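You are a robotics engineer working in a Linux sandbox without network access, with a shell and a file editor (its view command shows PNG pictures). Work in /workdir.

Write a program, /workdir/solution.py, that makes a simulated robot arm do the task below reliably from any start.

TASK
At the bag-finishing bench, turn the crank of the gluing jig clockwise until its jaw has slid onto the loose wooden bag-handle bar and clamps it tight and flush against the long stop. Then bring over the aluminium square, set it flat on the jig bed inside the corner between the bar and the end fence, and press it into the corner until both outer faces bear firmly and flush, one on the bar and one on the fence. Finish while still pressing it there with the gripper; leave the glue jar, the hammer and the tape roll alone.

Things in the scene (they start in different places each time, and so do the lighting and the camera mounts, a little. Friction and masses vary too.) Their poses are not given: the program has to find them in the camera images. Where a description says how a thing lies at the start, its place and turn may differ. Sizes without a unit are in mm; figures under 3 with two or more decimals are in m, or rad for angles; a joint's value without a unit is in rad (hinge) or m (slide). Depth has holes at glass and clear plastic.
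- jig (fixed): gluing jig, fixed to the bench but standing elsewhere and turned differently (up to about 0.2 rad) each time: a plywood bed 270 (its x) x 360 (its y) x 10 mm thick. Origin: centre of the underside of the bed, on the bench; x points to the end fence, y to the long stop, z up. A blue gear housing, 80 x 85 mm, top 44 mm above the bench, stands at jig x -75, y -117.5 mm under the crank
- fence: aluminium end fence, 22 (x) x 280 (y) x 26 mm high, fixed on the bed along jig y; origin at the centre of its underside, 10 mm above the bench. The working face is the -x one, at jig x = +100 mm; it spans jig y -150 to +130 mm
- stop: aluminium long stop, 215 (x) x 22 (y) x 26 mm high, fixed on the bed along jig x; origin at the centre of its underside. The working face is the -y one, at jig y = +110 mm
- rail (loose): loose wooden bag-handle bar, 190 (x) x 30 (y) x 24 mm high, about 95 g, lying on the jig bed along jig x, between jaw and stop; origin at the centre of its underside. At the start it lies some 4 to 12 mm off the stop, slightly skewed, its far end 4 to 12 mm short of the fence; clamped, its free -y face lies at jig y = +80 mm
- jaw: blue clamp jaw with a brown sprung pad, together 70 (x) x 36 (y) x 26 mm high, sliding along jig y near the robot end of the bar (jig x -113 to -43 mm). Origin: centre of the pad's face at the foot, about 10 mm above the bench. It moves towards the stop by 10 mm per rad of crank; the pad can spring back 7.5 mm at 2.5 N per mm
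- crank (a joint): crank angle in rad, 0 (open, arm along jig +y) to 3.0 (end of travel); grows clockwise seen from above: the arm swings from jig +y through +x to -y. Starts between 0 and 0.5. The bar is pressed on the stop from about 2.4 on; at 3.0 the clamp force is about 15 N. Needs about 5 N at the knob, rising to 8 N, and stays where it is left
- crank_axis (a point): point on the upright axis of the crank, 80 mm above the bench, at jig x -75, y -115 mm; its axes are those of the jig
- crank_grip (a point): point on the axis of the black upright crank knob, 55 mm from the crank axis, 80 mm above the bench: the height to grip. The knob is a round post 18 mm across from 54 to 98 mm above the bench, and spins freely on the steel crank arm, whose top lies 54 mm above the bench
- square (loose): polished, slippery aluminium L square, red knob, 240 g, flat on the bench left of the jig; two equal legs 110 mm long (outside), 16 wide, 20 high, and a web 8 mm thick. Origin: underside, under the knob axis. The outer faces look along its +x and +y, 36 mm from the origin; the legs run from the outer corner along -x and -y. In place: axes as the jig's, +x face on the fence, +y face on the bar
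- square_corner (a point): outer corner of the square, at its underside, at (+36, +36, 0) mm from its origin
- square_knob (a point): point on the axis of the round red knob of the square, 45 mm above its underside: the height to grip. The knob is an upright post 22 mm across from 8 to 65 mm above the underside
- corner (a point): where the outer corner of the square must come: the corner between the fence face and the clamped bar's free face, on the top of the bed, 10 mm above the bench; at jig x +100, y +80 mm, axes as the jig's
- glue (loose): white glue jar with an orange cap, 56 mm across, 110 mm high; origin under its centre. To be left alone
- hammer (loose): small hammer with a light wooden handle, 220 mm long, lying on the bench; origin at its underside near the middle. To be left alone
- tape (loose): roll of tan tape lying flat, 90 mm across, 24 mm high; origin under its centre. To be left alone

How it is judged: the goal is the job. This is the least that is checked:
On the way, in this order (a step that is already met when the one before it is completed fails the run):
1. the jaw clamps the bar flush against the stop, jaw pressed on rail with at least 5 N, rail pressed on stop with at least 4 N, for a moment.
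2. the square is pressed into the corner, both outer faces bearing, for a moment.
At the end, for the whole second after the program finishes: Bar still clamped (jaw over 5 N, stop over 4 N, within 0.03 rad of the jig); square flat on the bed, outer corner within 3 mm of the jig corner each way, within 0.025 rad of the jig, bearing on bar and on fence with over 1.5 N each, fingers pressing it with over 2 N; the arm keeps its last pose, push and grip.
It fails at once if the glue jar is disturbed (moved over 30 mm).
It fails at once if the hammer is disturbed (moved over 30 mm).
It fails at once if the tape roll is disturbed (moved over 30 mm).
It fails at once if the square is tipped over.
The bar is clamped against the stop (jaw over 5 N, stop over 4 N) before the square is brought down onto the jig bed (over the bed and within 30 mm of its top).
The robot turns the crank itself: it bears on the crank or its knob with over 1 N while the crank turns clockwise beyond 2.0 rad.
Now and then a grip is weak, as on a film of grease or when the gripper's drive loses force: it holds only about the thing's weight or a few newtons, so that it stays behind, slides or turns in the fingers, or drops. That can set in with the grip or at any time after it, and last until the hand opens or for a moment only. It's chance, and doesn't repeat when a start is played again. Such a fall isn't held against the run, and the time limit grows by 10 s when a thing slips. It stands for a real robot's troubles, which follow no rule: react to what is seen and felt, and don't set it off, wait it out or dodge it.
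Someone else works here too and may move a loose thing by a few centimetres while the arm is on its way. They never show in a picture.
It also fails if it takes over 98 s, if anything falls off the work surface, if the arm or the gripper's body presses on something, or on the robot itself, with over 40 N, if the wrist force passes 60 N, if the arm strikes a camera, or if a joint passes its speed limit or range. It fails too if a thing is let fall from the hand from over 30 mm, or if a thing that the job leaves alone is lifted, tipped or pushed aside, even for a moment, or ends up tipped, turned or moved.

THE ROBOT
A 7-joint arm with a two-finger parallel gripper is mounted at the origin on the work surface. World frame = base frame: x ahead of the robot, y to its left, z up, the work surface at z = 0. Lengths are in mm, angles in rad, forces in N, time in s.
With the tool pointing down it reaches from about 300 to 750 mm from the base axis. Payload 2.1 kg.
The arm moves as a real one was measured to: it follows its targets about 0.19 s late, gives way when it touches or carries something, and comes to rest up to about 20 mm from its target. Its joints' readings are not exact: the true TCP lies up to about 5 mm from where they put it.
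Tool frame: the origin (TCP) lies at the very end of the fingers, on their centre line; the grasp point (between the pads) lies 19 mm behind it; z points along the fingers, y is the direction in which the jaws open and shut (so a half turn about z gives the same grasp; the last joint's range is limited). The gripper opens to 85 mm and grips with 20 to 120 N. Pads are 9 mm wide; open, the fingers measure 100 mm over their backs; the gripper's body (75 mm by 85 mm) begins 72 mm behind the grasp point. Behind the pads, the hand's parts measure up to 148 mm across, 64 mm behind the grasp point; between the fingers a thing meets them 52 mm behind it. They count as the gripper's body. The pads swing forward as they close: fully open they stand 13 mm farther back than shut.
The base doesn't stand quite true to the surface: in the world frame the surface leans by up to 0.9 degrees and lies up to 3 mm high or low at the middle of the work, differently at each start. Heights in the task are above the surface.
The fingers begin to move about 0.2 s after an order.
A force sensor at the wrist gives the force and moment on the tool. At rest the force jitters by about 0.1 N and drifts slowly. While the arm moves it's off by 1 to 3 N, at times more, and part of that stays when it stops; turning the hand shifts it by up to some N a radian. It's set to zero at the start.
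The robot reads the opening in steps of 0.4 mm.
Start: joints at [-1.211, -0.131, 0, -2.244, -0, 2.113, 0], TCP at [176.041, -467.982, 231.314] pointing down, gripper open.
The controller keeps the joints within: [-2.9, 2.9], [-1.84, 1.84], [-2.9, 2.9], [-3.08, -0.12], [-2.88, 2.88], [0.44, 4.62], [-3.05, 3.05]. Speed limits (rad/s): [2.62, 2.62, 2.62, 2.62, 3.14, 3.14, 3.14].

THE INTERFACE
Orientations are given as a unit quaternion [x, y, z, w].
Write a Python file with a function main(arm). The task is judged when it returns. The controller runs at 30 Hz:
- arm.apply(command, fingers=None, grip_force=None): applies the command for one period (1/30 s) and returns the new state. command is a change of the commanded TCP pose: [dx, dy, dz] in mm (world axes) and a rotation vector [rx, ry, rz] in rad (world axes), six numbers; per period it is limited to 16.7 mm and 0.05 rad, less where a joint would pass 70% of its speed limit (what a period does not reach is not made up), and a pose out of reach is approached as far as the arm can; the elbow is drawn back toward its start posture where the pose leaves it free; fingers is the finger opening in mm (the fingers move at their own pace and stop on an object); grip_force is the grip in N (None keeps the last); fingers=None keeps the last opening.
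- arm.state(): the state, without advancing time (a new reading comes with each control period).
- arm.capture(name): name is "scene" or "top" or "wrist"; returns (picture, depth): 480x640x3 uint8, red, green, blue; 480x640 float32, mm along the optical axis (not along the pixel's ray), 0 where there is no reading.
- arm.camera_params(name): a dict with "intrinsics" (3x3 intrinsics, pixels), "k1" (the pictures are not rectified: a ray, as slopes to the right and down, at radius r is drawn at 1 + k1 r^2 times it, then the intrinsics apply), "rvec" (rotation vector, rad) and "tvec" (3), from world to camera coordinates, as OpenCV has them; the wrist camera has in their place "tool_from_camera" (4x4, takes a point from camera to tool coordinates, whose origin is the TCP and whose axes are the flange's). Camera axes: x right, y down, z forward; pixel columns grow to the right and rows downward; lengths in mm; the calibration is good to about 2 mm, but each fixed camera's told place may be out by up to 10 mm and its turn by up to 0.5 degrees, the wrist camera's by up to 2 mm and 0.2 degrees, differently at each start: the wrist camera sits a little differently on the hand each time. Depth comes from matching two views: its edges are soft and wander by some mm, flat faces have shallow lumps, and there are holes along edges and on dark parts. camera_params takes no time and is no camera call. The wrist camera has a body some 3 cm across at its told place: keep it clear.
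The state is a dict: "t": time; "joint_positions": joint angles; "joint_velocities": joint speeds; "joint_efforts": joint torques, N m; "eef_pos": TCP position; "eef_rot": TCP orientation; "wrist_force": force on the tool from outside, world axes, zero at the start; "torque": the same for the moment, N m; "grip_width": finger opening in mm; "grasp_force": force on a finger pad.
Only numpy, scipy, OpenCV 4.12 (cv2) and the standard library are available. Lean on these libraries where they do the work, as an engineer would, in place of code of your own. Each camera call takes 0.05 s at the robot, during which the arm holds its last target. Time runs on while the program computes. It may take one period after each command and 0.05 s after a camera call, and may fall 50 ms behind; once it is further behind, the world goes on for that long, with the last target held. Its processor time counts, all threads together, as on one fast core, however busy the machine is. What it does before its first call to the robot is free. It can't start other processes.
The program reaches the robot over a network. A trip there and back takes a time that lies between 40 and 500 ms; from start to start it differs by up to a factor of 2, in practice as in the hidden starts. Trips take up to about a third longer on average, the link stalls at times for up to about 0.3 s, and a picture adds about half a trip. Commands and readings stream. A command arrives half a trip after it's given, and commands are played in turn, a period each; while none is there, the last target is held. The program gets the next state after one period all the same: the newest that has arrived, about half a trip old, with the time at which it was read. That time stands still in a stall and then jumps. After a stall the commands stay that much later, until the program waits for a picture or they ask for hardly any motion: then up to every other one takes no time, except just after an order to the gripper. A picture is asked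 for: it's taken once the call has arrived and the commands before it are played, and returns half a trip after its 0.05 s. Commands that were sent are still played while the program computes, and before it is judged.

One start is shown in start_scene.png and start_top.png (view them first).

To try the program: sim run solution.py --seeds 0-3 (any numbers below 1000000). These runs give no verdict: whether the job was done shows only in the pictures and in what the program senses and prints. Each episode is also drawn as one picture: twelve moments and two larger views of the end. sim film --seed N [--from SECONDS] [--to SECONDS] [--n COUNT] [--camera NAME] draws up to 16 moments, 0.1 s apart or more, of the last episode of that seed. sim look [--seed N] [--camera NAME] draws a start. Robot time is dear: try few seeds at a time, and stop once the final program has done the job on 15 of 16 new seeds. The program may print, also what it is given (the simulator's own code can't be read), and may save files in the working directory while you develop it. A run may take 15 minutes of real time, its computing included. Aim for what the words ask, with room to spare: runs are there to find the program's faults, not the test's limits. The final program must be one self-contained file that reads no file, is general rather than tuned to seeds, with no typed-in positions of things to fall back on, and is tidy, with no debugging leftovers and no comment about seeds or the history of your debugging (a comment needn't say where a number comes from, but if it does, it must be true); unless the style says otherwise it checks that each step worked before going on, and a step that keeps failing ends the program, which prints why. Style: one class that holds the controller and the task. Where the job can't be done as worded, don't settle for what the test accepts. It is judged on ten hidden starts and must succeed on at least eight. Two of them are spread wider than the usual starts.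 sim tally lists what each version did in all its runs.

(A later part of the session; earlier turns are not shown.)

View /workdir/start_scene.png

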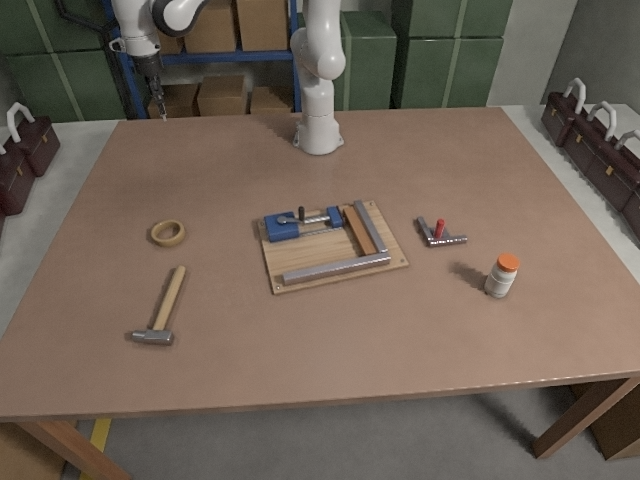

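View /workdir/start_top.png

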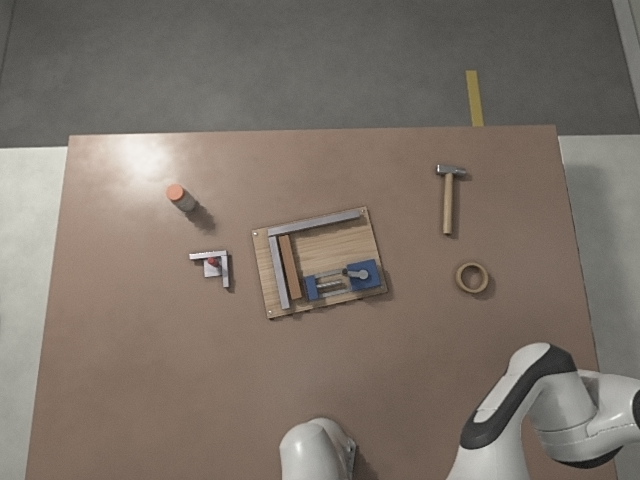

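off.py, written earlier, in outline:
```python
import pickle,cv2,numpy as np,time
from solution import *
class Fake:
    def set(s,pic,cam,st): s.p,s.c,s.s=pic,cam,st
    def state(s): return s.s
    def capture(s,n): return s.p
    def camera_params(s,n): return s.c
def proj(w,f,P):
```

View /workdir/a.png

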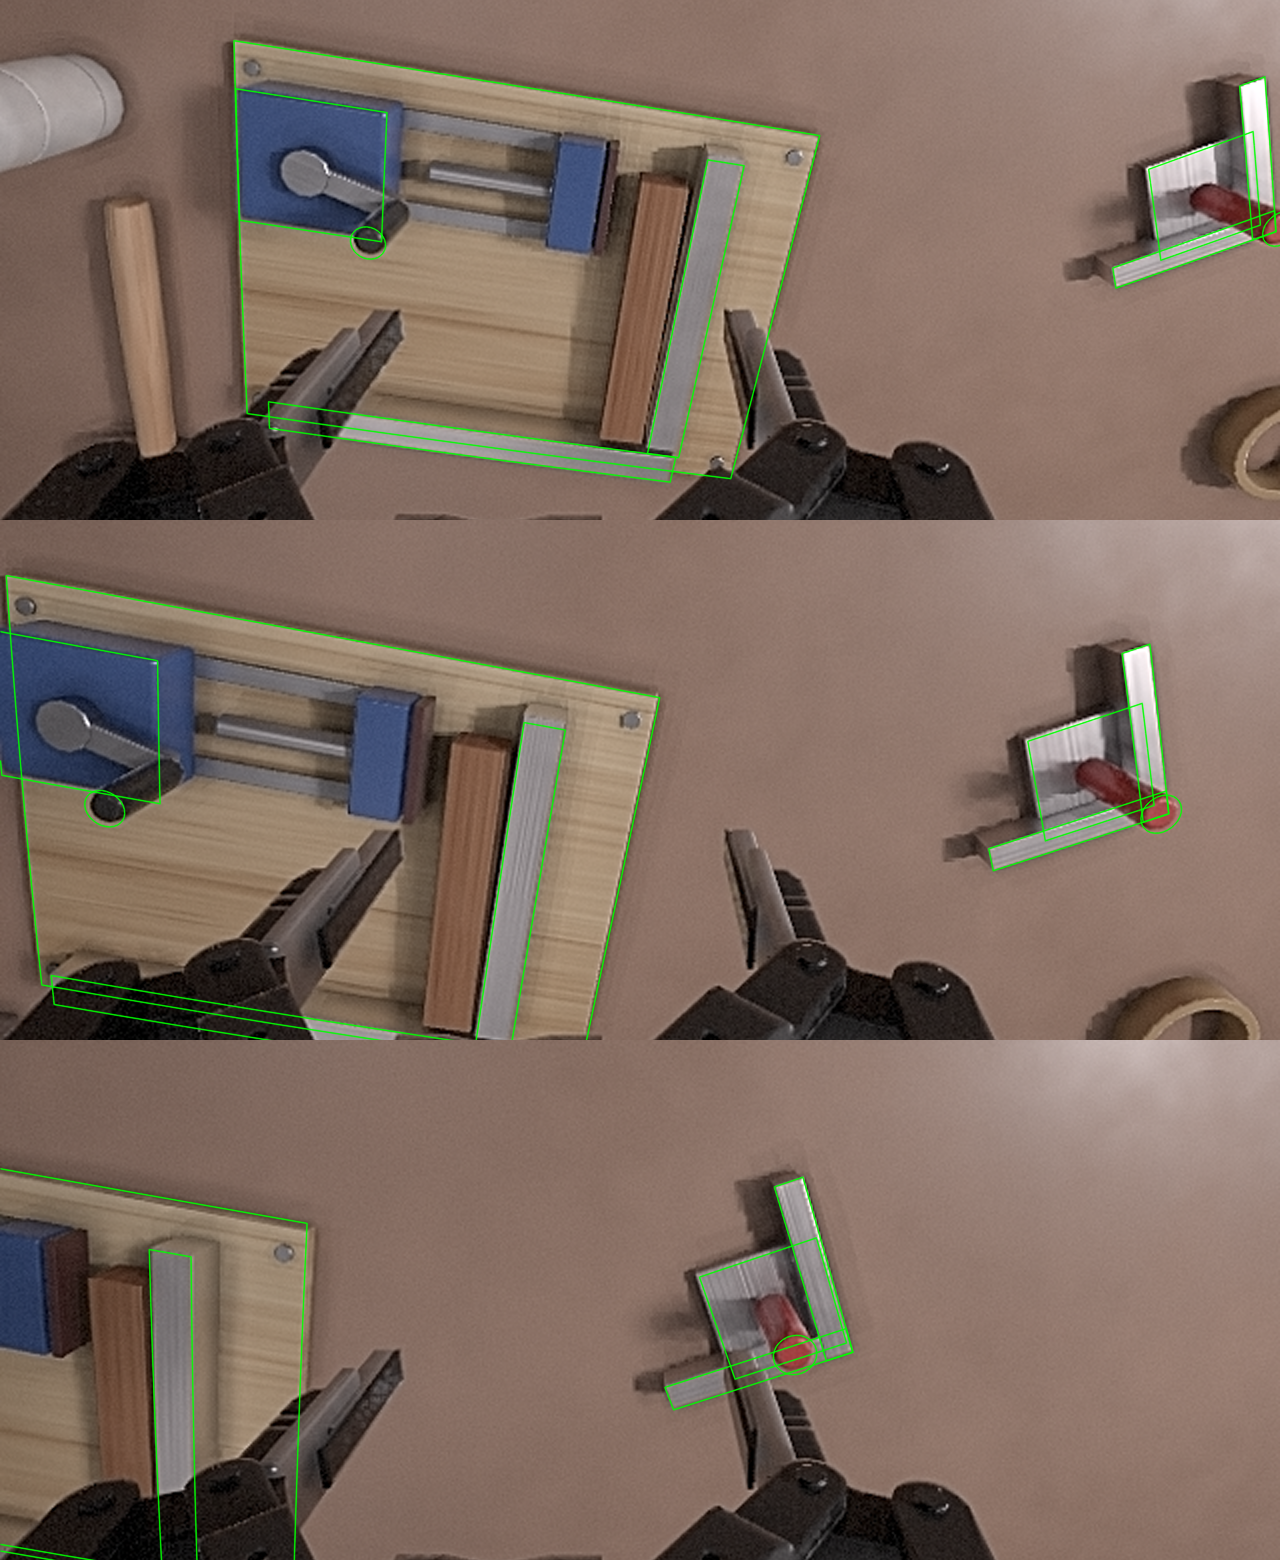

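```bash
cd /workdir; cat > go.sh <<'E'
#!/bin/bash
cat solution.py dbg_tail.py > dbg.py; sim run dbg.py --seeds $1
E
chmod +x go.sh; ./go.sh 0
```

```text
seed 0: ran (24.2 s, 1.05 s of it while the program computed)
  peaks (forces smoothed over 0.04 s; joint_speed as a share of its limit): {'wrist_N': 15.05, 'joint_speed': 0.39}
  printed:
      0.4 s  jig near (572, -166), turned -0.22; delay 0.42 s
      4.6 s  jig at [ 5.622e+02 -1.730e+02  5.000e-01], turned -0.186
      4.6 s  crank at 0.26
     19.6 s  crank let go, pushing [-14.3   2.4   1.4]
     22.6 s  crank at 3.00
     22.6 s  stopped: the crank is tight but the bar is not flush on the stop
    data/r1883.pkl
seed 0 drawn, picture: /workdir/pics/film_2_0.png
1 run
```

```bash
cd /workdir; cat > show.py <<'E'
import sys
from off import *
log,pics=pickle.load(open('data/%s.pkl'%sys.argv[1],'rb'))
sel=[int(a) for a in sys.argv[2:]]
print([(i,p[0],round(p[3]['t'],1)) for i,p in enumerate(pics)])
ims=[]
for i in sel:
    n,r,c,s,jig=pics[i];f=Fake();f.set(r,c,s);w=JigWorker(f);w.jig=jig
    im=cv2.resize(r[0][...,::-1],None,fx=1.25,fy=1.25,interpolation=cv2.INTER_CUBIC)
    if n=='wrist':
        sq=w.find_square();draw(im,w,f,w.jig_here,JIG,S=1.25)
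        print(i,pose_vector(w.jig_here),None if sq is None else pose_vector(sq))
        if sq is not None: draw(im,w,f,sq,SQUARE,SQUARE_KNOB,S=1.25)
    ims.append(im)
if len(ims)%2: ims.append(ims[0]*0)
cv2.imwrite('a.png',np.vstack([np.hstack(ims[i:i+2]) for i in range(0,len(ims),2)]))
E
cat > tr.py <<'E'
import sys
from off import *
log,pics=pickle.load(open('data/%s.pkl'%sys.argv[1],'rb'))
a,b,k=float(sys.argv[2]),float(sys.argv[3]),int(sys.argv[4])
f=Fake()
fm=lambda v,d=1:' '.join('%6.*f'%(d,x) for x in v)
jig=pics[-1][4]
for s,g,tr,z,bias in log[::k]:
    if a<=s['t']<=b:
        f.s=s;w=JigWorker(f);w.zero=z;w.bias=bias;p=w.pose()
        print('%5.2f'%s['t'],'pos',fm(to_local(jig,p[:3])),'err',fm(p[:3]-g[:3]),fm((p-g)[3:]*1000,0),'trim',fm(tr[:3]),fm(tr[3:]*1000,0),'F',fm(w.push()@jig[:3,:3]),'M',fm(s['torque'],2),'w %.1f %.0f'%(s['grip_width'],s['grasp_force']))
E
python3 show.py r1883 5 6 7 8; python3 tr.py r1883 5 23 7
```

View /workdir/a.png

```text
[(0, 'top', 0.4), (1, 'top', 0.6), (2, 'top', 0.8), (3, 'top', 1.0), (4, 'top', 1.3), (5, 'wrist', 4.6), (6, 'wrist', 7.6), (7, 'wrist', 9.2), (8, 'wrist', 22.6)]
5 [ 562.498 -171.475    0.469   -0.008    0.006   -0.186] None
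6 [ 560.028 -163.92    -0.003    0.001    0.003   -0.184] None
7 [ 560.753 -163.005   -0.013    0.002    0.003   -0.183] None
8 [ 556.535 -174.758   -1.933   -0.001    0.013   -0.183] None
 5.14 pos   35.9  -14.0  195.3 err    1.4    0.9   -2.8     -5    -18    -47 trim    0.0    0.0    0.0      0      0      0 F    0.2   -0.1    0.2 M  -0.06   0.27   0.03 w 85.5 0
 5.39 pos   35.7  -15.2  194.9 err   10.7    2.4    3.7     -7    -17   -152 trim    0.0    0.0    0.0      0      0      0 F    0.2   -0.6    0.5 M  -0.03   0.25   0.05 w 63.3 0
 5.62 pos   32.8  -19.6  192.0 err   23.2    3.1   12.2     -7    -11   -262 trim    0.0    0.0    0.0      0      0      0 F    0.1   -0.6   -0.8 M  -0.06   0.22   0.05 w 59.9 0
 5.84 pos   20.9  -25.5  178.7 err   30.4    4.9   13.0     -1     10   -341 trim    0.0    0.0    0.0      0      0      0 F   -1.0    0.5    0.3 M  -0.11   0.24   0.06 w 59.9 0
 6.08 pos    4.8  -33.1  162.0 err   33.8    6.0   10.9      3     17   -356 trim    0.0    0.0    0.0      0      0      0 F   -0.3   -1.1   -0.1 M  -0.16   0.28   0.07 w 59.9 0
 6.32 pos  -15.0  -43.1  147.5 err   30.6    4.7    9.4      5     19   -326 trim    0.0    0.0    0.0      0      0      0 F    0.9    1.1   -1.3 M  -0.23   0.31   0.10 w 59.9 0
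 6.54 pos  -33.5  -51.4  134.5 err   23.5    3.3    5.5      6     21   -255 trim    0.0    0.0    0.0      0      0      0 F    0.7    1.1   -0.3 M  -0.30   0.31   0.10 w 59.9 0
 6.78 pos  -48.5  -57.5  124.0 err   12.9    1.5   -1.1      6     23   -137 trim    0.0    0.0    0.0      0      0      0 F    0.2    0.2    0.1 M  -0.34   0.31   0.14 w 59.9 0
 7.03 pos  -57.3  -60.9  118.6 err    3.6   -0.2   -6.4      5     24    -35 trim    0.0    0.0    0.0      0      0      0 F   -0.0   -0.0   -0.2 M  -0.37   0.29   0.14 w 59.9 0
 7.25 pos  -59.1  -62.4  118.5 err    1.6   -1.4   -6.5      5     23    -18 trim    0.0    0.0    0.0      0      0      0 F    0.0   -0.5   -0.0 M  -0.37   0.26   0.12 w 59.9 0
 7.86 pos  -59.3  -63.4  118.8 err    1.2   -2.4   -5.3      4     23    -15 trim   -1.1    2.6    6.2     -5    -23     16 F   -0.1   -0.0    0.0 M  -0.35   0.26   0.14 w 59.9 0
 8.10 pos  -58.1  -62.1  120.4 err    3.2   -3.4   12.8      1      8      0 trim   -1.1    2.6    6.2     -5    -23     16 F   -0.1   -0.1   -0.4 M  -0.38   0.27   0.12 w 59.9 0
 8.32 pos  -61.6  -59.5  115.2 err    1.0   -3.3   32.3     -6     -1     12 trim   -1.1    2.6    6.2     -5    -23     16 F   -0.3    1.1   -0.6 M  -0.38   0.30   0.10 w 59.9 0
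 8.56 pos  -67.3  -55.9   96.7 err   -3.7   -0.6   27.6     -7     -6     17 trim   -1.1    2.6    6.2     -5    -23     16 F    0.1    0.6    0.0 M  -0.37   0.33   0.09 w 59.9 0
 8.80 pos  -69.5  -53.5   76.4 err   -5.6    2.0    7.5     -1     -4     16 trim   -1.1    2.6    6.2     -5    -23     16 F   -0.2   -0.2    1.0 M  -0.36   0.33   0.09 w 59.9 0
 9.36 pos  -69.0  -53.3   72.8 err   -5.1    2.1    4.1     -1     -5     14 trim    4.1    0.5    2.2     -4    -18      2 F    0.2    0.0    0.1 M  -0.37   0.31   0.10 w 59.9 0
 9.58 pos  -69.1  -53.5   72.5 err   -5.6    0.7    7.7     -2     -4      4 trim    4.1    0.5    2.2     -4    -18      2 F    0.1    0.1   -0.1 M  -0.38   0.32   0.12 w 59.9 0
 9.82 pos  -68.8  -52.8   68.6 err   -5.2    1.3    3.9     -1     -3      6 trim    4.1    0.5    2.2     -4    -18      2 F   -0.1    0.1    0.4 M  -0.39   0.31   0.11 w 59.9 0
10.05 pos  -68.8  -52.0   66.0 err   -5.1    2.1    1.2     -1     -2      6 trim    6.3   -0.3    1.5     -4    -18     -1 F    0.2    0.0    0.3 M  -0.38   0.31   0.12 w 59.9 0
10.28 pos  -68.5  -52.2   66.1 err   -4.8    1.9    1.3     -1     -2      5 trim    8.7   -1.3    1.0     -4    -16     -3 F    0.3    0.1    0.1 M  -0.36   0.33   0.11 w 59.9 0
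10.51 pos  -65.0  -52.9   66.1 err   -1.5    0.4    1.3     -2     -5      4 trim    9.0   -1.3    0.3     -3    -14     -5 F   -0.0    0.2   -0.1 M  -0.36   0.30   0.11 w 59.9 0
10.75 pos  -63.4  -53.2   64.9 err    0.0   -0.1    0.1     -1     -5      3 trim    9.1   -1.3    0.2     -2    -12     -6 F    0.3    0.2   -0.1 M  -0.38   0.32   0.12 w 59.9 0
10.97 pos  -62.5  -53.3   64.2 err    0.9   -0.4   -0.6     -1     -4      2 trim    9.1   -1.3    0.2     -2    -12     -6 F    0.0    0.2    0.1 M  -0.38   0.33   0.10 w 59.9 0
11.22 pos  -62.1  -53.3   64.1 err    1.2   -0.5   -0.7     -1     -4      1 trim    9.1   -1.3    0.2     -2    -12     -6 F    0.3   -0.1    0.6 M  -0.38   0.32   0.11 w 34.0 0
11.45 pos  -61.9  -53.3   64.3 err    1.4   -0.5   -0.5     -1     -5      0 trim    9.1   -1.3    0.2     -2    -12     -6 F    3.9   -0.6   -4.0 M   0.06   1.48   0.10 w 15.9 52
11.68 pos  -61.9  -53.3   64.3 err    0.8   -0.2   -0.5     -2     -5      8 trim    9.1   -1.3    0.2     -2    -12     -6 F    3.8   -0.8   -4.7 M   0.11   1.46   0.13 w 15.9 52
11.93 pos  -61.9  -53.3   64.2 err   -2.2    1.4   -0.6     -1     -5     47 trim    9.1   -1.3    0.2     -2    -12     -6 F    3.7   -0.7   -5.0 M   0.11   1.44   0.11 w 15.9 52
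12.15 pos  -61.8  -53.3   64.3 err   -7.2    4.6   -0.5      1     -6    105 trim    9.1   -1.3    0.2     -2    -12     -6 F    4.1   -1.3   -4.3 M   0.26   1.62   0.12 w 15.9 52
12.38 pos  -61.4  -53.5   64.5 err  -13.6    9.8   -0.3      2     -5    155 trim    9.1   -1.3    0.2     -2    -12     -6 F    4.8   -1.8   -1.8 M   0.32   1.58   0.11 w 15.9 52
12.62 pos  -56.4  -55.4   64.5 err  -14.7   13.6   -0.3      3     -5    196 trim    9.1   -1.3    0.2     -2    -12     -6 F    4.9   -2.4   -2.7 M   0.44   1.58   0.13 w 15.9 52
12.85 pos  -48.4  -59.4   64.4 err  -12.1   15.6   -0.3      4     -6    234 trim    9.1   -1.3    0.2     -2    -12     -6 F    4.8   -2.3   -2.5 M   0.53   1.51   0.10 w 15.9 52
13.07 pos  -41.9  -63.9   64.4 err  -10.2   19.1   -0.2      4     -7    277 trim    9.1   -1.3    0.2     -2    -12     -6 F    3.6   -3.3   -2.2 M   0.64   1.43   0.11 w 15.9 52
13.32 pos  -35.2  -70.3   64.4 err   -6.9   22.0   -0.2      5     -9    293 trim    9.1   -1.3    0.2     -2    -12     -6 F    3.2   -3.0   -1.9 M   0.80   1.30   0.11 w 15.9 52
13.56 pos  -29.1  -78.4   64.3 err   -2.4   24.3   -0.2      5    -12    307 trim    9.1   -1.3    0.2     -2    -12     -6 F    3.3   -4.1   -1.7 M   0.95   1.14   0.10 w 15.9 52
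13.79 pos  -24.3  -87.8   64.2 err    3.0   25.7   -0.3      5    -14    319 trim    9.1   -1.3    0.2     -2    -12     -6 F    2.6   -3.1   -2.4 M   1.06   0.92   0.08 w 15.9 52
14.01 pos  -21.4  -97.6   64.1 err    8.9   26.3   -0.3      4    -17    340 trim    9.1   -1.3    0.2     -2    -12     -6 F    1.5   -4.5   -2.4 M   1.14   0.68   0.07 w 15.9 52
14.25 pos  -20.2 -109.2   63.9 err   14.9   24.1   -0.4      2    -21    330 trim    9.1   -1.3    0.2     -2    -12     -6 F   -0.6   -4.7   -0.8 M   1.16   0.29   0.05 w 15.9 52
14.48 pos  -21.3 -120.2   63.8 err   20.1   21.0   -0.4      0    -23    321 trim    9.1   -1.3    0.2     -2    -12     -6 F   -1.7   -5.0   -0.9 M   1.00  -0.16   0.04 w 15.9 52
14.72 pos  -24.5 -131.2   63.6 err   23.9   16.2   -0.5     -2    -23    297 trim    9.1   -1.3    0.2     -2    -12     -6 F   -3.0   -3.4   -0.1 M   0.88  -0.39   0.02 w 15.9 52
14.95 pos  -28.6 -140.0   63.3 err   27.0   11.6   -0.7     -3    -19    281 trim    9.1   -1.3    0.2     -2    -12     -6 F    0.2   -4.9   -2.7 M   1.46   0.25   0.05 w 15.9 52
15.18 pos  -33.0 -146.2   63.0 err   29.7    8.1   -0.9     -2    -16    251 trim    9.1   -1.3    0.2     -2    -12     -6 F   -0.5   -6.3   -4.4 M   1.51   0.08   0.03 w 15.9 52
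15.42 pos  -38.2 -151.6   62.9 err   30.4    4.2   -1.0     -3    -12    215 trim    9.1   -1.3    0.2     -2    -12     -6 F   -2.6   -3.6   -3.9 M   1.02  -0.56  -0.01 w 15.9 52
15.65 pos  -43.2 -155.7   62.8 err   30.0    0.8   -1.0     -4     -9    173 trim    9.1   -1.3    0.2     -2    -12     -6 F   -4.9   -2.1   -1.9 M   0.62  -0.94  -0.02 w 15.9 52
15.88 pos  -46.4 -157.8   62.8 err   29.9   -1.1   -1.0     -6    -12    131 trim    9.1   -1.3    0.2     -2    -12     -6 F   -5.4   -1.8   -1.5 M   0.25  -1.13  -0.03 w 15.9 52
16.11 pos  -49.0 -159.4   62.8 err   28.8   -2.5   -1.0     -8    -15     80 trim    9.1   -1.3    0.2     -2    -12     -6 F   -5.8   -1.3   -1.8 M   0.11  -1.20  -0.01 w 15.9 52
16.33 pos  -51.9 -161.0   62.7 err   25.8   -3.5   -1.0     -7    -15     34 trim    9.1   -1.3    0.2     -2    -12     -6 F   -5.9   -1.1   -1.4 M   0.08  -1.24  -0.04 w 15.9 52
16.58 pos  -52.6 -161.3   62.7 err   25.0   -3.7   -1.1     -5    -18     13 trim    9.1   -1.3    0.2     -2    -12     -6 F   -5.8   -0.8   -1.4 M  -0.08  -1.14  -0.02 w 15.9 52
16.81 pos  -52.6 -161.3   62.7 err   -0.0    0.0   -0.0      2     -1     -2 trim  -23.6    2.6    1.2      2      7    -19 F   -5.6   -0.9   -1.4 M  -0.10  -1.10  -0.01 w 15.9 52
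17.05 pos  -55.1 -162.5   62.6 err   -2.7   -0.7   -0.1      0     -3     -3 trim  -25.2    2.7    1.2      2      7    -19 F   -6.9   -0.2   -1.8 M  -0.23  -1.28  -0.04 w 15.9 52
17.27 pos  -59.1 -164.2   62.5 err   -6.9   -1.7   -0.1     -0     -4     -4 trim  -31.2    2.8    1.1      2      7    -19 F   -6.8   -0.1   -1.1 M  -0.31  -1.27  -0.04 w 15.9 52
17.52 pos  -62.3 -165.4   62.5 err  -10.3   -2.2   -0.1     -1     -5     -4 trim  -33.8    2.9    1.0      2      7    -19 F   -7.0   -0.4   -0.7 M  -0.34  -1.32  -0.01 w 15.9 52
17.75 pos  -66.0 -166.4   62.4 err  -14.0   -2.5   -0.2     -1     -5     -4 trim  -38.7    3.0    0.9      2      7    -19 F   -7.0    0.2   -0.9 M  -0.42  -1.36  -0.05 w 15.9 52
17.99 pos  -69.3 -167.1   62.4 err  -17.4   -2.5   -0.2     -2     -6     -4 trim  -41.8    3.1    0.9      2      7    -19 F   -7.2   -0.1   -1.0 M  -0.41  -1.42  -0.03 w 15.9 52
18.21 pos  -72.0 -167.4   62.3 err  -20.2   -2.4   -0.2     -2     -8     -5 trim  -46.1    3.3    0.8      2      7    -19 F   -8.2    0.7   -0.2 M  -0.61  -1.65  -0.06 w 15.9 52
18.38 pos  -72.0 -167.5   62.3 err  -20.2   -2.4   -0.2     -4    -12     -4 trim  -48.4    3.3    0.8      2      7    -19 F   -9.8   -0.1   -0.4 M  -0.46  -1.96  -0.04 w 15.9 52
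18.69 pos  -72.2 -167.4   62.3 err  -20.3   -2.4   -0.2     -6    -18     -3 trim  -51.0    3.4    0.7      2      7    -19 F  -11.5   -0.0    0.5 M  -0.50  -2.35  -0.05 w 15.9 52
18.93 pos  -72.2 -167.4   62.3 err  -20.4   -2.4   -0.2     -7    -21     -3 trim  -52.7    3.4    0.7      2      7    -19 F  -12.7   -0.2    0.7 M  -0.51  -2.59  -0.05 w 15.9 52
19.15 pos  -72.3 -167.4   62.3 err  -20.5   -2.4   -0.2     -8    -24     -2 trim  -54.2    3.5    0.7      2      7    -19 F  -13.6   -0.2    1.0 M  -0.53  -2.78  -0.05 w 15.9 52
19.38 pos  -72.3 -167.4   62.3 err  -20.5   -2.4   -0.2     -8    -26     -1 trim  -55.4    3.5    0.7      2      7    -19 F  -14.1   -0.4    1.3 M  -0.53  -2.91  -0.06 w 15.9 53
19.62 pos  -72.4 -167.4   62.3 err   -0.0    0.0   -0.0     -0     -0      0 trim  -23.8    3.9   -0.3     10     34    -17 F  -14.8   -0.5    1.4 M  -0.53  -3.05  -0.05 w 15.9 53
19.85 pos  -72.3 -167.4   62.3 err    0.0    0.1   -0.0     -0     -2      0 trim  -23.8    3.9   -0.3     10     34    -17 F  -14.5    0.2    1.6 M  -0.61  -2.96  -0.05 w 15.9 53
20.09 pos  -72.2 -167.3   62.3 err    0.1    0.1    0.0     -3     -0     -1 trim  -23.8    3.9   -0.3     10     34    -17 F  -13.1    1.1    1.0 M  -0.86  -2.47  -0.06 w 15.9 53
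20.32 pos  -73.0 -166.6   61.3 err   -0.5    1.0   -1.0     -1      2     -0 trim  -23.8    3.9   -0.3     10     34    -17 F   -1.6   -1.0   -0.3 M   0.03  -0.18  -0.01 w 24.4 0
20.55 pos  -87.4 -169.9   53.6 err  -15.2    0.3   -8.6      7     22     -8 trim  -23.8    3.9   -0.3     10     34    -17 F    0.4    0.4    0.3 M  -0.06  -0.04  -0.01 w 58.1 0
20.78 pos  -88.7 -171.0   53.3 err    7.0   -4.5   -8.9     -3    -11      7 trim    0.0    0.0    0.0      0      0      0 F    0.2    0.2   -0.1 M  -0.04  -0.06   0.01 w 59.9 0
21.02 pos  -88.0 -170.3   53.8 err    4.3   -3.4  -28.4     -2     -5      6 trim    0.0    0.0    0.0      0      0      0 F    0.1   -0.1   -0.1 M  -0.03  -0.06   0.00 w 59.9 0
21.25 pos  -87.7 -169.9   57.9 err   -2.4   -2.1  -63.9      2      6      1 trim    0.0    0.0    0.0      0      0      0 F   -0.8   -0.0    0.6 M  -0.03  -0.05  -0.00 w 59.9 0
21.48 pos  -84.5 -168.1   85.4 err   -5.2    0.3  -72.6      6      8     -0 trim    0.0    0.0    0.0      0      0      0 F    0.5    0.4    0.6 M  -0.04  -0.05  -0.00 w 59.9 0
21.72 pos  -76.9 -167.5  130.6 err    0.6    0.2  -39.2      3     -6      4 trim    0.0    0.0    0.0      0      0      0 F    0.1    0.0   -0.7 M  -0.04  -0.04   0.01 w 59.9 0
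21.96 pos  -73.1 -167.0  161.9 err    4.7    0.2   -8.0     -1    -19      8 trim    0.0    0.0    0.0      0      0      0 F   -0.3   -0.7   -1.2 M  -0.03  -0.02  -0.01 w 59.9 0
22.15 pos  -73.4 -166.8  165.0 err    4.4    0.5   -4.9     -1    -19      9 trim    0.0    0.0    0.0      0      0      0 F    0.1   -0.1   -0.2 M  -0.02  -0.01  -0.00 w 59.9 0
```

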